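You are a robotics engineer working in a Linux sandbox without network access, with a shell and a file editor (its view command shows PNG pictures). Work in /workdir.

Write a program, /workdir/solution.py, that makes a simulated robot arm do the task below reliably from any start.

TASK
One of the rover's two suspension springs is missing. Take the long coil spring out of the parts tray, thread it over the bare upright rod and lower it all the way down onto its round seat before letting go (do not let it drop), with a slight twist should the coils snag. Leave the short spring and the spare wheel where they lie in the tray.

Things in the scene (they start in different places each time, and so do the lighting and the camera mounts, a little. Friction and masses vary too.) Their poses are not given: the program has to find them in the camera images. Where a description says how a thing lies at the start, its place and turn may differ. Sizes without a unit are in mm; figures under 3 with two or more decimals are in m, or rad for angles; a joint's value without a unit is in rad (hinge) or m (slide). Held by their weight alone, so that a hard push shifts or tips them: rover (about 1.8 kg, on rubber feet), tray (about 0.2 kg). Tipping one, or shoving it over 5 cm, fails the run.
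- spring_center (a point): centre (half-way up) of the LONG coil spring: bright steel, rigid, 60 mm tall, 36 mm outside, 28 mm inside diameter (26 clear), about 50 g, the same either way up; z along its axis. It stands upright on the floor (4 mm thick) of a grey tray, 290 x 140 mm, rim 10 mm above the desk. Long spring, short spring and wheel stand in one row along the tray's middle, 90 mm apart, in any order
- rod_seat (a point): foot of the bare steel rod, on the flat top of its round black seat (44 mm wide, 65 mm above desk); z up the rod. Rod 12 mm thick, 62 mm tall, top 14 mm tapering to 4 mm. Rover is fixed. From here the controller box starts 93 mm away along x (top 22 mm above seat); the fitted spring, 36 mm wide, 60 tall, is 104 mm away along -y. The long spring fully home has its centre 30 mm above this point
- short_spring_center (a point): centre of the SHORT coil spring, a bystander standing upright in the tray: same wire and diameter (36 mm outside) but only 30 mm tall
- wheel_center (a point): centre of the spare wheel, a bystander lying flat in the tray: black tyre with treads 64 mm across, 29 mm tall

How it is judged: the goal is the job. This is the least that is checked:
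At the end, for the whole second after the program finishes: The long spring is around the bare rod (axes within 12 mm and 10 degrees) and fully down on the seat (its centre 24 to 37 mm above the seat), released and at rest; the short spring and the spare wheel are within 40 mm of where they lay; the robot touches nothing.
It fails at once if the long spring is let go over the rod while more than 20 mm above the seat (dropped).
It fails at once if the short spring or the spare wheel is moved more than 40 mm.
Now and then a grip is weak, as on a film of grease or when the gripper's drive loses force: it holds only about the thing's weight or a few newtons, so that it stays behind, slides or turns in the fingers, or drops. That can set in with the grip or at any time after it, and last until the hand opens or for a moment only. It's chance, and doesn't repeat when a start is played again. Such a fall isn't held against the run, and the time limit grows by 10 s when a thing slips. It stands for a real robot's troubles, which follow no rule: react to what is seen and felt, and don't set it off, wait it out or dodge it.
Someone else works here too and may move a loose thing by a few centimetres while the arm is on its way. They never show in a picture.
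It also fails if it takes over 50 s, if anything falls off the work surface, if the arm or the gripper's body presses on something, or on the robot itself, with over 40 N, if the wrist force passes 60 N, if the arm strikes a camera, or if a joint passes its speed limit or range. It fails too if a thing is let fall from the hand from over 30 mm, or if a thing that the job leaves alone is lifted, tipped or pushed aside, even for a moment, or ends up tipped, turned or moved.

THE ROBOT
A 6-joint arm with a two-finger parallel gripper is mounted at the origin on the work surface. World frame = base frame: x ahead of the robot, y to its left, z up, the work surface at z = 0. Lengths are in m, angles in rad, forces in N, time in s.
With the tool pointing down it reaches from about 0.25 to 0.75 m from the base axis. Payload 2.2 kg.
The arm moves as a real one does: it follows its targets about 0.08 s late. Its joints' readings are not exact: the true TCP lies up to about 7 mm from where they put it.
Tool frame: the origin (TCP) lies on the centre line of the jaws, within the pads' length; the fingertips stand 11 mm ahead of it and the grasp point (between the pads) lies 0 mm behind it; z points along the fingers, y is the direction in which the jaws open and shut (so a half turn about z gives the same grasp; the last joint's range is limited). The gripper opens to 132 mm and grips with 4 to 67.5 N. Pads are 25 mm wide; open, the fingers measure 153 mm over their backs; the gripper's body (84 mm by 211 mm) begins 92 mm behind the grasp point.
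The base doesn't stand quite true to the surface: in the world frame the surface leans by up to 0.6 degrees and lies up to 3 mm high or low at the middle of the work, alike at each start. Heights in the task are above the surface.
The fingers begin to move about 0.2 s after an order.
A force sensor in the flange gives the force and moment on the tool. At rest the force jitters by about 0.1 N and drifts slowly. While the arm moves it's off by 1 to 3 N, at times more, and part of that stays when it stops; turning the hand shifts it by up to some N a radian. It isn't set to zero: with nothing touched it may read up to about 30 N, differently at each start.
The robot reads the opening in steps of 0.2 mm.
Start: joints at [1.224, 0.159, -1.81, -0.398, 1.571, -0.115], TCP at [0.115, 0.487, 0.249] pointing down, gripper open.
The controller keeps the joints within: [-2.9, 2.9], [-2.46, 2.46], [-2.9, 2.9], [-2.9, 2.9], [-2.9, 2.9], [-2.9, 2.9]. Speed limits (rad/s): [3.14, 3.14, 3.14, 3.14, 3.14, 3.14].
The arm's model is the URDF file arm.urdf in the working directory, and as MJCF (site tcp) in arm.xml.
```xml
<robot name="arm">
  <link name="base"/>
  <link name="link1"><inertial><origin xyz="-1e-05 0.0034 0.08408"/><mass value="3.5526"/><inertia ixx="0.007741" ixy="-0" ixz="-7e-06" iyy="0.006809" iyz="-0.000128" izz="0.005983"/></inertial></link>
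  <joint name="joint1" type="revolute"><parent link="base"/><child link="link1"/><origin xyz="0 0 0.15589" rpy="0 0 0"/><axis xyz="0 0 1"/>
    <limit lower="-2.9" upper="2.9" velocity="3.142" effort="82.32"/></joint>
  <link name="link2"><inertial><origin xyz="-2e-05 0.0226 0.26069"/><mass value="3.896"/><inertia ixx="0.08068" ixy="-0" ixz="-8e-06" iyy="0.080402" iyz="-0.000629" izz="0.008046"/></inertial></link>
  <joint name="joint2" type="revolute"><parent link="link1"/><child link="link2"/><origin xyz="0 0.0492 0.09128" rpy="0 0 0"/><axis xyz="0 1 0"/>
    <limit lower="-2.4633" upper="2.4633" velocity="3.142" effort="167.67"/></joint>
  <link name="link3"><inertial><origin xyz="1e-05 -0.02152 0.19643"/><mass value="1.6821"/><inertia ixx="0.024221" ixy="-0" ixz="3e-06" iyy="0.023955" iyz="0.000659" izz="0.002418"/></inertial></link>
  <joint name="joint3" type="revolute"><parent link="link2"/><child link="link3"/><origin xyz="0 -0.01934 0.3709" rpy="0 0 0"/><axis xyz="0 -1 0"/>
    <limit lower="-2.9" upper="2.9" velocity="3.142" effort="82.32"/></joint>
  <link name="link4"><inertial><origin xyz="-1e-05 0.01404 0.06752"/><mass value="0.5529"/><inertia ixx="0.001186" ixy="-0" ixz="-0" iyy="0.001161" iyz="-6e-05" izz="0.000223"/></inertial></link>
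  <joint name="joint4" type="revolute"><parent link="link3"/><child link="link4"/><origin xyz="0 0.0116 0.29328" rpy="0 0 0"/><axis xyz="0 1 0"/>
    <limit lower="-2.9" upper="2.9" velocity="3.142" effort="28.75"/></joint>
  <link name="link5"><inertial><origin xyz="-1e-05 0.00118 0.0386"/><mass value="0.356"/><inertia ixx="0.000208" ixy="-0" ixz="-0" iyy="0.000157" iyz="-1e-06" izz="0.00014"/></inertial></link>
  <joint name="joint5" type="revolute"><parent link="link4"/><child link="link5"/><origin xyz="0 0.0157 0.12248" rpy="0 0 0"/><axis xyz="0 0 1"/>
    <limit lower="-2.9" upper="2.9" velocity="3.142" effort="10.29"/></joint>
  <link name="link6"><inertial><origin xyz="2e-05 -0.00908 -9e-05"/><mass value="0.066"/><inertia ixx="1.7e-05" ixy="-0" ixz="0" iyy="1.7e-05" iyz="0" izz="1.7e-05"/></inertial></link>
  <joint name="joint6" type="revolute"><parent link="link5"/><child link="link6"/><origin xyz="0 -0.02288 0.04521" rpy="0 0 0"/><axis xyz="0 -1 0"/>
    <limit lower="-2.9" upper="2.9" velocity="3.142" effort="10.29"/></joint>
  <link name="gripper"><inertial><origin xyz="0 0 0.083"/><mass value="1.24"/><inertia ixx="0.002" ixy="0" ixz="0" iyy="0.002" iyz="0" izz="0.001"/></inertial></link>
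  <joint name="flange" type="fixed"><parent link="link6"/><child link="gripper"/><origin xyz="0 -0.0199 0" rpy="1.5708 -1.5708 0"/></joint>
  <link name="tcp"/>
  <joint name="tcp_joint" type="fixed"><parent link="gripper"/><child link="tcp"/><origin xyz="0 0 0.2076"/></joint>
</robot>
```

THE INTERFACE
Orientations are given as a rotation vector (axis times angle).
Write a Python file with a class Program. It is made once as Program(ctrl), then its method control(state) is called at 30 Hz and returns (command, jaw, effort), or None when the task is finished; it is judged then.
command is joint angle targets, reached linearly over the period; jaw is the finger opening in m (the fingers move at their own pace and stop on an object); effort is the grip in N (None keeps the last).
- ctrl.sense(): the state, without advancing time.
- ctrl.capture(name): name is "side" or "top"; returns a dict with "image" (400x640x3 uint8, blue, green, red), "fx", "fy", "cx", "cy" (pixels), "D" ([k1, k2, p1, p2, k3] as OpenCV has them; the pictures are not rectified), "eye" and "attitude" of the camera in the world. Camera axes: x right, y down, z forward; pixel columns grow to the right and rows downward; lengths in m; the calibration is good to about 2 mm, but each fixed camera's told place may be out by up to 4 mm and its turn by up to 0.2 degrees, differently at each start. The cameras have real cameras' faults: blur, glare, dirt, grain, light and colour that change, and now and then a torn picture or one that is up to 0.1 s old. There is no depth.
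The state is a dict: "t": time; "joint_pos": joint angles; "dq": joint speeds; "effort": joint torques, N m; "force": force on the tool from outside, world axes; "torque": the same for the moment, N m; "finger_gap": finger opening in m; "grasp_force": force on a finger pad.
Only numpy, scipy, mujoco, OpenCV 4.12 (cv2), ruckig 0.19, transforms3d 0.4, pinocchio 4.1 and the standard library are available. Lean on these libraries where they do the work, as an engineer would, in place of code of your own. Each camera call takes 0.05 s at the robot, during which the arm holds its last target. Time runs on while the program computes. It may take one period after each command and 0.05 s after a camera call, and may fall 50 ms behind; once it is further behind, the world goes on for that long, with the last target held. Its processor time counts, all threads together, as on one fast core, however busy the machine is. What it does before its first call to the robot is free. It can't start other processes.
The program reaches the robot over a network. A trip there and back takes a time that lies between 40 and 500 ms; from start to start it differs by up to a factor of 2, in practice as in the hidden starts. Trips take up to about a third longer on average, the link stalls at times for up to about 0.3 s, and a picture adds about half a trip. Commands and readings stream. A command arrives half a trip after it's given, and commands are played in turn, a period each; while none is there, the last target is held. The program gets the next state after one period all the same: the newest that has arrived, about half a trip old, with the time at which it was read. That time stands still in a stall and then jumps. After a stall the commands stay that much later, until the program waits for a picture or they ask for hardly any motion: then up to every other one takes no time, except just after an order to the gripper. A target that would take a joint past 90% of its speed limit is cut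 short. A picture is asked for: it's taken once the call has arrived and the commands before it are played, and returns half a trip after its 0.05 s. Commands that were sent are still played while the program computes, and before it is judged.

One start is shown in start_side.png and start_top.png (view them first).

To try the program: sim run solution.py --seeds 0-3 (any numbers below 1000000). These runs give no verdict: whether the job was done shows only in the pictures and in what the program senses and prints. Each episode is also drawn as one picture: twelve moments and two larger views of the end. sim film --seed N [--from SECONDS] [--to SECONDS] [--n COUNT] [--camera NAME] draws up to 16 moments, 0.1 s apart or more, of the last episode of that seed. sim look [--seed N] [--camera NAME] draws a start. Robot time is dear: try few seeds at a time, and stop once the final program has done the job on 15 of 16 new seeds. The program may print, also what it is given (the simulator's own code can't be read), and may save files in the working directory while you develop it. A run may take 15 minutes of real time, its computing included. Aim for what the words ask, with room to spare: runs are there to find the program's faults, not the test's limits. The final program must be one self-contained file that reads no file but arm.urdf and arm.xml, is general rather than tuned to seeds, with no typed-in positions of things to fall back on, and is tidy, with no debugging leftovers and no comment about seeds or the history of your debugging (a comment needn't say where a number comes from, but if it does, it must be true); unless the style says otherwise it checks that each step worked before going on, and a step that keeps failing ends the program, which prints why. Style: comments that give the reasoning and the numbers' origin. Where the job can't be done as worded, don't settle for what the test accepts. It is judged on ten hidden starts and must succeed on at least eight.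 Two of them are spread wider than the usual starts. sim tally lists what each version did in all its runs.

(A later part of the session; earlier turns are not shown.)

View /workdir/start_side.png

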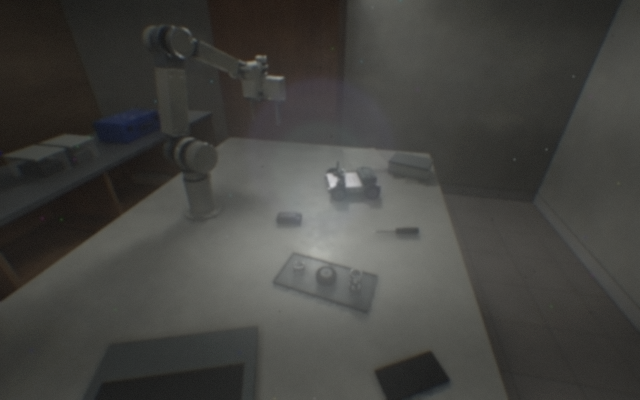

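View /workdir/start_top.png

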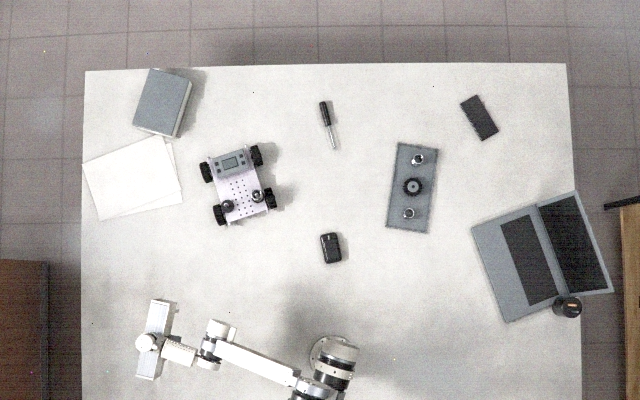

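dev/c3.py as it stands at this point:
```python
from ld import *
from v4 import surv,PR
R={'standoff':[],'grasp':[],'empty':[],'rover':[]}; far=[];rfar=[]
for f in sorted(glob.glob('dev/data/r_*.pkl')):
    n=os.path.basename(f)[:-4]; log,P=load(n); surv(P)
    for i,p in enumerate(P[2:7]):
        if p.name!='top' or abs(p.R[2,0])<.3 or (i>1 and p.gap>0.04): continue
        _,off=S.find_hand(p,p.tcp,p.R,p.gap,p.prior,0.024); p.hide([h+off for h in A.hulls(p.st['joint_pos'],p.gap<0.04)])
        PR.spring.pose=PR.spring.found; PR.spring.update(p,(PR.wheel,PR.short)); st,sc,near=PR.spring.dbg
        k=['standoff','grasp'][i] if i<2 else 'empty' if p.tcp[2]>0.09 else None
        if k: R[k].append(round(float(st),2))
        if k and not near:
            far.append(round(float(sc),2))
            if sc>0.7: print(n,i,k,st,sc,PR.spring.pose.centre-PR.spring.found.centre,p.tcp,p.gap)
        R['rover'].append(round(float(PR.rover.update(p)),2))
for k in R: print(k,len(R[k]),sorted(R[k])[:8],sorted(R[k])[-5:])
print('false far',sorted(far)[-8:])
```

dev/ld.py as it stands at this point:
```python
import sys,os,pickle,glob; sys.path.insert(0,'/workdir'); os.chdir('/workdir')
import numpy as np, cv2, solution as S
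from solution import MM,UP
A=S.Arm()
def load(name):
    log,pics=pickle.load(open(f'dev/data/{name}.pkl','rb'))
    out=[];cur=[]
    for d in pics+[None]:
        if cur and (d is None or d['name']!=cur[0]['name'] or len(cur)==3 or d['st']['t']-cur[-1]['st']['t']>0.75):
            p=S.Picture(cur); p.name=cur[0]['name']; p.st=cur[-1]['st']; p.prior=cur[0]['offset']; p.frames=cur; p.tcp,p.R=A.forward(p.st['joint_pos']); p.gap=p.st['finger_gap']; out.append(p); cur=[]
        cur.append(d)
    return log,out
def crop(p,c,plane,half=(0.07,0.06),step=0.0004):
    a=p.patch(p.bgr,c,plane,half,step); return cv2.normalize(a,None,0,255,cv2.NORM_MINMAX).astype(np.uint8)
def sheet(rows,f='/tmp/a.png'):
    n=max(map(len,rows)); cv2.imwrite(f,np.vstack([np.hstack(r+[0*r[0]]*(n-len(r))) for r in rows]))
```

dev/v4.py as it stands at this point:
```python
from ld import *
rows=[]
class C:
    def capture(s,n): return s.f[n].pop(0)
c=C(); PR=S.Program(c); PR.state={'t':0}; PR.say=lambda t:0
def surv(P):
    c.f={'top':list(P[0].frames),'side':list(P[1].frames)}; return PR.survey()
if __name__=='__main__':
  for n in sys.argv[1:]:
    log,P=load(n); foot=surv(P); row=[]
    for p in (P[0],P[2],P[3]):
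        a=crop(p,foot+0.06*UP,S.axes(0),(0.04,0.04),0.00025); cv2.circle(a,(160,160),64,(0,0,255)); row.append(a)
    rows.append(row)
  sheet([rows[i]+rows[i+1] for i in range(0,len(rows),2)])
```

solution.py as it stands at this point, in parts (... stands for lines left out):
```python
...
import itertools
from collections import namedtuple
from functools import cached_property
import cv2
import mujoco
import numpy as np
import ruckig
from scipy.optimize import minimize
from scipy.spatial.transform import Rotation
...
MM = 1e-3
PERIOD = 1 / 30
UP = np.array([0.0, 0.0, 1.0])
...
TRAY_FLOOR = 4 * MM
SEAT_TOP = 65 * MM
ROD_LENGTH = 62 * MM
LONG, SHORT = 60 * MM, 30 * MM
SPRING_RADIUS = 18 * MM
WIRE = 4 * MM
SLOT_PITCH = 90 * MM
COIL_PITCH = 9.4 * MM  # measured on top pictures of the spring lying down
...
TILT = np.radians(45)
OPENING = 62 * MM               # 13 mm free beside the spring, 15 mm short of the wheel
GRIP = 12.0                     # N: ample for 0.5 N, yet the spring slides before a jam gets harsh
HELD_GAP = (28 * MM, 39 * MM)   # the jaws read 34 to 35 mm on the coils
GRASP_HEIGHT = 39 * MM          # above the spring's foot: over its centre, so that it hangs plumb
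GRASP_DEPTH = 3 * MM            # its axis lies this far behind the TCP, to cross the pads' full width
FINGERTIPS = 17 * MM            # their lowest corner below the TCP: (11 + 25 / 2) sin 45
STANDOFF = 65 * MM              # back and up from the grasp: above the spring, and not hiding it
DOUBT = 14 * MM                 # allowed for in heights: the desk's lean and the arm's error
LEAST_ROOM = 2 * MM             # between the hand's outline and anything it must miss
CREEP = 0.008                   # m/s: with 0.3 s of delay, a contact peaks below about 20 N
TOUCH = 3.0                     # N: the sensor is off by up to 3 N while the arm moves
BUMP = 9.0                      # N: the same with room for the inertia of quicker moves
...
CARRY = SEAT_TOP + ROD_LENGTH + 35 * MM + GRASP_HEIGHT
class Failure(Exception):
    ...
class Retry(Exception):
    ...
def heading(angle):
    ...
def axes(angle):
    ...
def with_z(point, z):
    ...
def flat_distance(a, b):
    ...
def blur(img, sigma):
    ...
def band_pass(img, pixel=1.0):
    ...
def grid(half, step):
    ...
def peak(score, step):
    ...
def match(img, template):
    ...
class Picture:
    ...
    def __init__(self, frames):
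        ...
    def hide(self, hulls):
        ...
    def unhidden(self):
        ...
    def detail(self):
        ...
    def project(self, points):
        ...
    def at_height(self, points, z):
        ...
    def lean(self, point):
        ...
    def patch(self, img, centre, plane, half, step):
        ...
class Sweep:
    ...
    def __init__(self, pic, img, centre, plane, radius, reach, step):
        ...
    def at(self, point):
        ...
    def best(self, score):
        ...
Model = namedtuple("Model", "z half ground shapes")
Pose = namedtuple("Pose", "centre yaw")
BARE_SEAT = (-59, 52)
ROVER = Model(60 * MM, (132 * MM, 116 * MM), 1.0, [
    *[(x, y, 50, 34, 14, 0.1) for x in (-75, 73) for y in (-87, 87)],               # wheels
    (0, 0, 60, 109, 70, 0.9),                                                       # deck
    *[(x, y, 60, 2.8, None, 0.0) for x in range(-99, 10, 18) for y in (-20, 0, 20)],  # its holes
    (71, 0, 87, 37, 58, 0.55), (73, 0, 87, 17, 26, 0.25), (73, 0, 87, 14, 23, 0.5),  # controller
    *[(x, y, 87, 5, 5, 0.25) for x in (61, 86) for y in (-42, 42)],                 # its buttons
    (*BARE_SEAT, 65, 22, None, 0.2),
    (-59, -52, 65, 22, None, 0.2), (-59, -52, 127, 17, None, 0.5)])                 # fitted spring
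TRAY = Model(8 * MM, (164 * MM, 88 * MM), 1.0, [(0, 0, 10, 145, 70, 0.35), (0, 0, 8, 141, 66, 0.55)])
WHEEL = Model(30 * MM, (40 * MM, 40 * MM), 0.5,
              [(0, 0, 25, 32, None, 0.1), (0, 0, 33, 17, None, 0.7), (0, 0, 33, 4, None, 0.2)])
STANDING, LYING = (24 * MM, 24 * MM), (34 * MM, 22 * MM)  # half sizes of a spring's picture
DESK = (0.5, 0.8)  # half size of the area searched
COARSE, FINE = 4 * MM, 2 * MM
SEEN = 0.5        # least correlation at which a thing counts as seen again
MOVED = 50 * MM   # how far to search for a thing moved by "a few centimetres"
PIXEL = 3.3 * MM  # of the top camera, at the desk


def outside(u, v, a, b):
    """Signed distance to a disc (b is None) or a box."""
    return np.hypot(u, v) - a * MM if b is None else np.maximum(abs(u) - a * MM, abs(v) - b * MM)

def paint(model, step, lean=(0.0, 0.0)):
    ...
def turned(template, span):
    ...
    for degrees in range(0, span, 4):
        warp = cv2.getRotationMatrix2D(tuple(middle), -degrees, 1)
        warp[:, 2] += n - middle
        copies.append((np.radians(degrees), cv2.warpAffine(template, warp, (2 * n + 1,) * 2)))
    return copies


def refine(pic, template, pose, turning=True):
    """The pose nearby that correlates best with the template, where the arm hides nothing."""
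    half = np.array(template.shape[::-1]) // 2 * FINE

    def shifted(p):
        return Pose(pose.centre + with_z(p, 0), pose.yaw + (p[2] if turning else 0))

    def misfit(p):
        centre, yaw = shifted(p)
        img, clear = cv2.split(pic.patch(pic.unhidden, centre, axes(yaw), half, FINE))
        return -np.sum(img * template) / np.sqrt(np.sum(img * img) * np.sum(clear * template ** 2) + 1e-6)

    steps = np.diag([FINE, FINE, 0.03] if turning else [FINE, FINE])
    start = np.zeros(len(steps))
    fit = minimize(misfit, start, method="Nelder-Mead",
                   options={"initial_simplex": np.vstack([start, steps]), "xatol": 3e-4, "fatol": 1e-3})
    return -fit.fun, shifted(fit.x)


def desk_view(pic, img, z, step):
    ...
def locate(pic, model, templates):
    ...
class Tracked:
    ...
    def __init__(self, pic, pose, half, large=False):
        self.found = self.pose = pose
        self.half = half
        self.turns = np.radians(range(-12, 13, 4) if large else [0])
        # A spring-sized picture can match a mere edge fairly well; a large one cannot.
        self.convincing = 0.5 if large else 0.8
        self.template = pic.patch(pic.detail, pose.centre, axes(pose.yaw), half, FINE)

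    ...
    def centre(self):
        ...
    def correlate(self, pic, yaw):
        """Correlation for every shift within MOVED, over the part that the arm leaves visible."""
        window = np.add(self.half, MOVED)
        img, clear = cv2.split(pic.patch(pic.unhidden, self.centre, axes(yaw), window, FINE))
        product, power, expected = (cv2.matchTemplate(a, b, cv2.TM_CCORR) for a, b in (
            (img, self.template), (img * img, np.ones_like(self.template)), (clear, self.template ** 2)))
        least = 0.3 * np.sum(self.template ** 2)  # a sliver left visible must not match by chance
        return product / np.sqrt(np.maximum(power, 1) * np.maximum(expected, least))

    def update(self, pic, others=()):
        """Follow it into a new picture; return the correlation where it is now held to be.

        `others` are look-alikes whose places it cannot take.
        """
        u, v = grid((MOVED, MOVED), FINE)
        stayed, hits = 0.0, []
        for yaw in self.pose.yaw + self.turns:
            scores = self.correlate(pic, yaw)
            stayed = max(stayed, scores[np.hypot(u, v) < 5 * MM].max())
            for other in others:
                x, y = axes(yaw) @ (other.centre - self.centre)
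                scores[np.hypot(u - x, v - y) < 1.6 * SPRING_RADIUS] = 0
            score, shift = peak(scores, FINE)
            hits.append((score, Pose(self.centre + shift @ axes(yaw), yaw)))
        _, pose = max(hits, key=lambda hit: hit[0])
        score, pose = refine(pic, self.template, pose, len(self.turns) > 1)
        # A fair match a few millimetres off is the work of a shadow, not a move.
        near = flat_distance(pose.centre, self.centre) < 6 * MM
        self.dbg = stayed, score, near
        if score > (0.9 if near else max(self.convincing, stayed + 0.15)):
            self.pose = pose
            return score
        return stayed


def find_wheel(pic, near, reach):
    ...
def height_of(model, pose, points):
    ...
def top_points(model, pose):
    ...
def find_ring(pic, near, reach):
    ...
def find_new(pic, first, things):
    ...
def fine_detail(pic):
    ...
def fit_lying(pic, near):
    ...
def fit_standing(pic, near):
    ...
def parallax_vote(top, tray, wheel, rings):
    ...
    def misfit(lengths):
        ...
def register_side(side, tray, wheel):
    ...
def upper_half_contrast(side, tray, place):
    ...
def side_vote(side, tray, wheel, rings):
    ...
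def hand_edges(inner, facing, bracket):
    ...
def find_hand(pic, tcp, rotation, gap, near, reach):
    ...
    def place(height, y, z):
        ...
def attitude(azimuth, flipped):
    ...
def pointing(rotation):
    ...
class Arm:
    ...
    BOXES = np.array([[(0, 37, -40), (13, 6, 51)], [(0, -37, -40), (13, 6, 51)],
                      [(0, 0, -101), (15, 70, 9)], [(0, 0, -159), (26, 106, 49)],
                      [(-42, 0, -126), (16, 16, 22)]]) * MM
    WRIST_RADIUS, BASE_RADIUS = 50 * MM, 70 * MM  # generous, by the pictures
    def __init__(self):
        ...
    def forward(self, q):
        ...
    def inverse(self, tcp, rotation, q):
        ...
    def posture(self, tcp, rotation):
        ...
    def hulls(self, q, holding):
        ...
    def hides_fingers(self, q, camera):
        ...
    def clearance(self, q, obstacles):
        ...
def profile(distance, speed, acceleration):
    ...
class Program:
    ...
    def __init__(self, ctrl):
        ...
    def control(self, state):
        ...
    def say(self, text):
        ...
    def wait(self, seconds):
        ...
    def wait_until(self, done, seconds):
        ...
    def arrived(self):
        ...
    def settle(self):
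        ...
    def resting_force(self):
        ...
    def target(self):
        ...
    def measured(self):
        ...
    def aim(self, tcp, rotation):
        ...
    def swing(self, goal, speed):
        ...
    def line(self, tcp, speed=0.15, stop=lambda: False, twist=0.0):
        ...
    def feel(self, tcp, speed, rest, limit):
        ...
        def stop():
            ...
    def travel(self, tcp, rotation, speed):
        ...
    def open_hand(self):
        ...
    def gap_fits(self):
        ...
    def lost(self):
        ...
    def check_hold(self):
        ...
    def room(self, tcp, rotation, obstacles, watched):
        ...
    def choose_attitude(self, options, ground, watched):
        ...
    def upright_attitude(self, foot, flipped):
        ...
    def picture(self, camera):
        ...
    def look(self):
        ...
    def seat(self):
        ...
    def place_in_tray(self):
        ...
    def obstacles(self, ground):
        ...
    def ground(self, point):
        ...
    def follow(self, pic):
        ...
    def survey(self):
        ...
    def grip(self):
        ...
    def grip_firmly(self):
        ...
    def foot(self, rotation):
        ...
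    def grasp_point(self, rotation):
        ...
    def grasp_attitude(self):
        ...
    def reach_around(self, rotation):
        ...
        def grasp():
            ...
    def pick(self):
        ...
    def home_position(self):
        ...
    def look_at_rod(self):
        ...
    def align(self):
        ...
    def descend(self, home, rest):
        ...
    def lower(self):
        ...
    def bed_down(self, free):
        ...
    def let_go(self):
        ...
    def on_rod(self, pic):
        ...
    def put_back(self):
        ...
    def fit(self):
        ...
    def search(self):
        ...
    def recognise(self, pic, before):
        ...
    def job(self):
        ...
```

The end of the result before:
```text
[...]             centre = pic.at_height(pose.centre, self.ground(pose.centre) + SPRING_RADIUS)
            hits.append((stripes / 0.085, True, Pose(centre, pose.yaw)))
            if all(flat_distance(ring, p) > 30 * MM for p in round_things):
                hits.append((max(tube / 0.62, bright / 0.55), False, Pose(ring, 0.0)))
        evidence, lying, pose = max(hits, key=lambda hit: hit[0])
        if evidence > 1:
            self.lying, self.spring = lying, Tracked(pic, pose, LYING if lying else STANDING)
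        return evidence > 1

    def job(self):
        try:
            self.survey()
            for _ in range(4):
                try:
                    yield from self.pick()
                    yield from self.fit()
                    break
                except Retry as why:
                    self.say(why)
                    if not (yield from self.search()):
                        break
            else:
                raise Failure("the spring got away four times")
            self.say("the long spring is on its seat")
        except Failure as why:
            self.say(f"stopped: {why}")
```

```bash
cd /workdir && echo $PYTHONPATH; python dev/c3.py
```

```text
r_890864_0 1 grasp 0.67729014 0.9443848133087158 [0.0052207  0.03236328 0.        ] [ 0.47773555 -0.31464231  0.04265821] 0.061992000000000005
standoff 34 [0.77, 0.84, 0.84, 0.84, 0.85, 0.86, 0.86, 0.87] [1.0, 1.0, 1.0, 1.0, 1.0]
grasp 34 [0.45, 0.54, 0.54, 0.68, 0.68, 0.71, 0.71, 0.71] [0.97, 0.98, 0.98, 0.98, 0.98]
empty 67 [0.0, 0.0, 0.0, 0.0, 0.0, 0.0, 0.0, 0.0] [0.31, 0.32, 0.32, 0.32, 0.43]
rover 139 [0.83, 0.83, 0.83, 0.84, 0.84, 0.86, 0.86, 0.86] [1.0, 1.0, 1.0, 1.0, 1.0]
false far [0.49, 0.5, 0.5, 0.5, 0.5, 0.5, 0.67, 0.94]
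```

```bash
cd /workdir && cat > dev/c4.py <<'E'
from ld import *
from v4 import surv,PR
log,P=load('r_890864_0'); surv(P)
c=PR.spring.centre
print(c,[ (p.name,np.round(p.tcp,3),round(p.gap,3)) for p in P])
ims=[]
for p in P[:6]:
    if p.name!='top':continue
    im=p.patch(p.bgr,c,S.axes(0),(0.13,0.13),0.0007)
    ims.append(np.clip(im,0,255).astype(np.uint8))
cv2.imwrite('dev/c4.png',np.hstack(ims))
E
python dev/c4.py; ls -la dev/data | grep 890864
```

View /workdir/dev/c4.png

```text
[ 0.48754643 -0.30599718  0.064     ] [('top', array([0.115, 0.487, 0.249]), 0.132), ('side', array([0.115, 0.487, 0.249]), 0.132), ('top', array([ 0.521, -0.253,  0.108]), 0.062), ('top', array([ 0.478, -0.315,  0.043]), 0.062), ('top', array([0.44 , 0.235, 0.201]), 0.034), ('top', array([0.428, 0.206, 0.18 ]), 0.034), ('top', array([0.429, 0.207, 0.104]), 0.034), ('top', array([0.404, 0.251, 0.175]), 0.062)]
-rw-r--r-- 1 agent agent 18748595 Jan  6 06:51 r_890864_0.pkl
```

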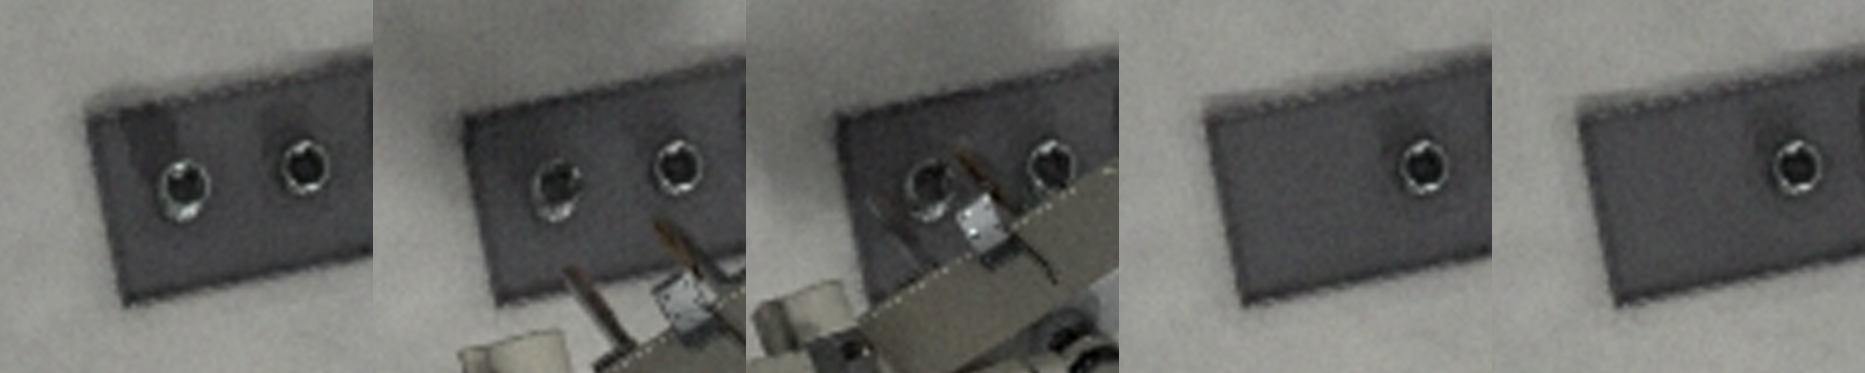

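```bash
cd /workdir && python - <<'E'
s=open('solution.py').read()
s=s.replace('''SEEN = 0.5        # least correlation at which a thing counts as seen again
''','''SEEN = 0.5        # least correlation at which a thing counts as seen again
VISIBLE = 0.3     # less of a thing in view than this share lowers its score: slivers match by chance
''')
s=s.replace('''        return -np.sum(img * template) / np.sqrt(np.sum(img * img) * np.sum(clear * template ** 2) + 1e-6)
''','''        expected = max(np.sum(clear * template ** 2), VISIBLE * np.sum(template ** 2))
        return -np.sum(img * template) / np.sqrt(np.sum(img * img) * expected + 1e-6)
''')
s=s.replace('''        least = 0.3 * np.sum(self.template ** 2)  # a sliver left visible must not match by chance
        return product / np.sqrt(np.maximum(power, 1) * np.maximum(expected, least))
''','''        expected = np.maximum(expected, VISIBLE * np.sum(self.template ** 2))
        return product / np.sqrt(np.maximum(power, 1) * expected)
''')
open('solution.py','w').write(s)
E
python dev/c3.py
```

```text
r_890864_0 1 grasp 0.67729014 0.8406606316566467 [0.00438086 0.03279297 0.        ] [ 0.47773555 -0.31464231  0.04265821] 0.061992000000000005
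standoff 34 [0.77, 0.84, 0.84, 0.84, 0.85, 0.86, 0.86, 0.87] [1.0, 1.0, 1.0, 1.0, 1.0]
grasp 34 [0.45, 0.54, 0.54, 0.68, 0.68, 0.71, 0.71, 0.71] [0.97, 0.98, 0.98, 0.98, 0.98]
empty 67 [0.0, 0.0, 0.0, 0.0, 0.0, 0.0, 0.0, 0.0] [0.31, 0.32, 0.32, 0.32, 0.43]
rover 139 [0.76, 0.77, 0.81, 0.83, 0.83, 0.83, 0.83, 0.83] [1.0, 1.0, 1.0, 1.0, 1.0]
false far [0.49, 0.5, 0.5, 0.5, 0.5, 0.5, 0.67, 0.84]
```

```bash
cd /workdir && cat > dev/c4.py <<'E'
from ld import *
from v4 import surv,PR
log,P=load('r_890864_0'); surv(P)
c=PR.spring.centre
p=P[3]
_,off=S.find_hand(p,p.tcp,p.R,p.gap,p.prior,0.024); p.hide([h+off for h in A.hulls(p.st['joint_pos'],False)])
print(off)
g=lambda a:cv2.resize(np.clip(128+50*a,0,255).astype(np.uint8),(500,500),interpolation=cv2.INTER_NEAREST)
a=p.patch(p.unhidden,c,S.axes(0),(0.074,0.074),0.002)
t=np.zeros((75,75),np.float32); t[25:50,25:50]=PR.spring.template
sc=PR.spring.correlate(p,0.0); z=np.zeros((75,75),np.float32); z[12:63,12:63]=sc
print(sc.max(), np.unravel_index(sc.argmax(),sc.shape))
cv2.imwrite('dev/c4.png',np.hstack([g(t),g(a[...,0]),g(a[...,1]),g(z*2.5)]))
E
python dev/c4.py
```

View /workdir/dev/c4.png

```text
[ 8.11820590e-03  4.94385087e-03 -1.31791071e-06]
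0.82095164 (np.int64(41), np.int64(27))
```

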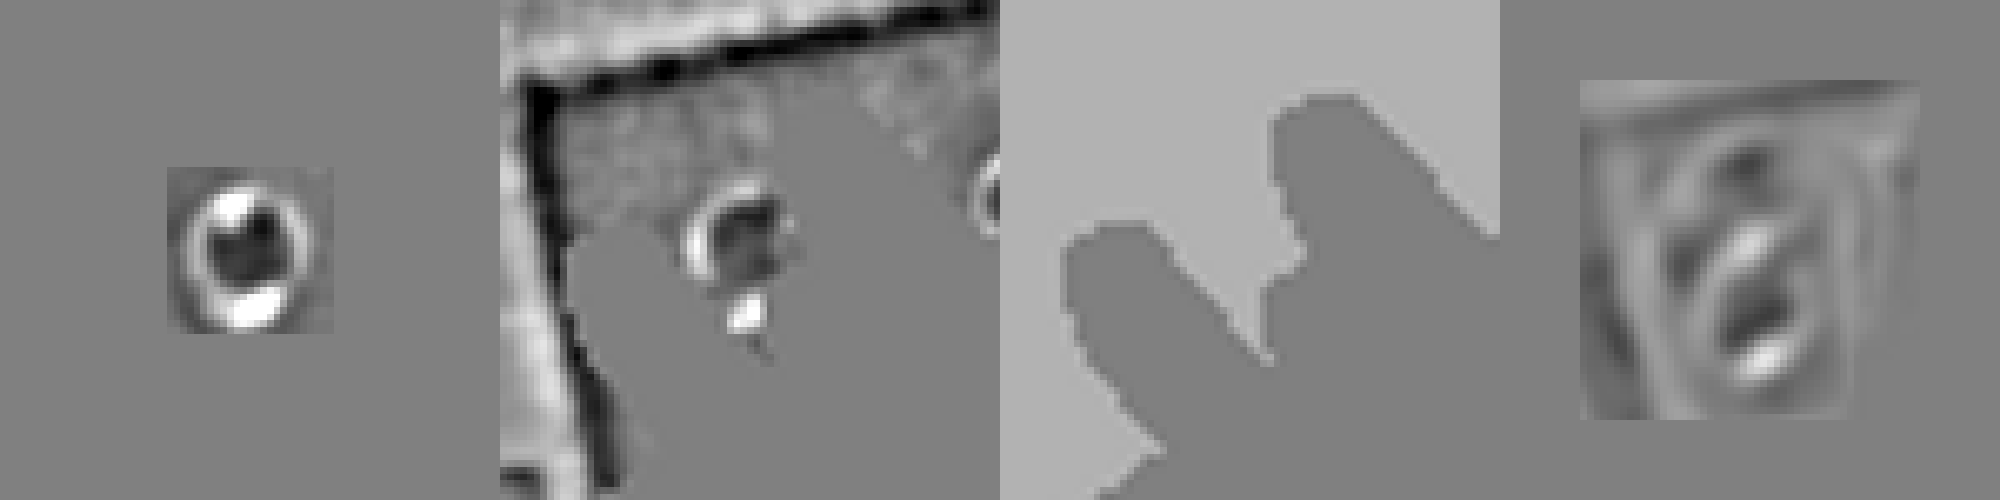

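```bash
cd /workdir && python - <<'E'
s=open('solution.py').read()
s=s.replace('''VISIBLE = 0.3     # less of a thing in view than this share lowers its score: slivers match by chance
''','')
s=s.replace('''def refine(pic, template, pose, turning=True):
    """The pose nearby that correlates best with the template, where the arm hides nothing."""
''','''def refine(pic, template, pose, turning=True, visible=1.0):
    """The pose nearby that correlates best with the template, where the arm hides nothing.

    With less than the share `visible` in view the score falls, as slivers match by chance.
    """
''')
s=s.replace("VISIBLE * np.sum(template ** 2)","visible * np.sum(template ** 2)")
s=s.replace("VISIBLE * np.sum(self.template ** 2)","self.visible * np.sum(self.template ** 2)")
s=s.replace('''        # A spring-sized picture can match a mere edge fairly well; a large one cannot.
        self.convincing = 0.5 if large else 0.8
''','''        # A spring-sized picture can match a mere edge or glint fairly well; a large one cannot.
        self.convincing, self.visible = (0.5, 0.25) if large else (0.8, 0.6)
''')
s=s.replace("refine(pic, self.template, pose, len(self.turns) > 1)","refine(pic, self.template, pose, len(self.turns) > 1, self.visible)")
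open('solution.py','w').write(s)
E
python dev/c3.py && sed -i '/self.dbg = /d' solution.py && awk 'length>110' solution.py; grep -n -i "seed\|dbg\|debug" solution.py; sim run solution.py --seeds 37
```

```text
standoff 34 [0.77, 0.84, 0.84, 0.84, 0.85, 0.86, 0.86, 0.87] [1.0, 1.0, 1.0, 1.0, 1.0]
grasp 34 [0.45, 0.54, 0.54, 0.68, 0.68, 0.71, 0.71, 0.71] [0.97, 0.98, 0.98, 0.98, 0.98]
empty 67 [0.0, 0.0, 0.0, 0.0, 0.0, 0.0, 0.0, 0.0] [0.31, 0.32, 0.32, 0.32, 0.43]
rover 139 [0.83, 0.83, 0.83, 0.84, 0.84, 0.84, 0.84, 0.86] [1.0, 1.0, 1.0, 1.0, 1.0]
false far [0.49, 0.49, 0.5, 0.5, 0.5, 0.5, 0.5, 0.67]
seed 37: ran (28.47 s, 1.27 s of it while the program computed)
  peaks (forces smoothed over 0.04 s; joint_speed as a share of its limit): {'wrist_N': 8.78, 'joint_speed': 0.47}
  printed:
     27.0 s  the long spring is on its seat
seed 37 drawn, picture: /workdir/pics/film_46_37.png
1 run
```

View /workdir/pics/film_46_37.png

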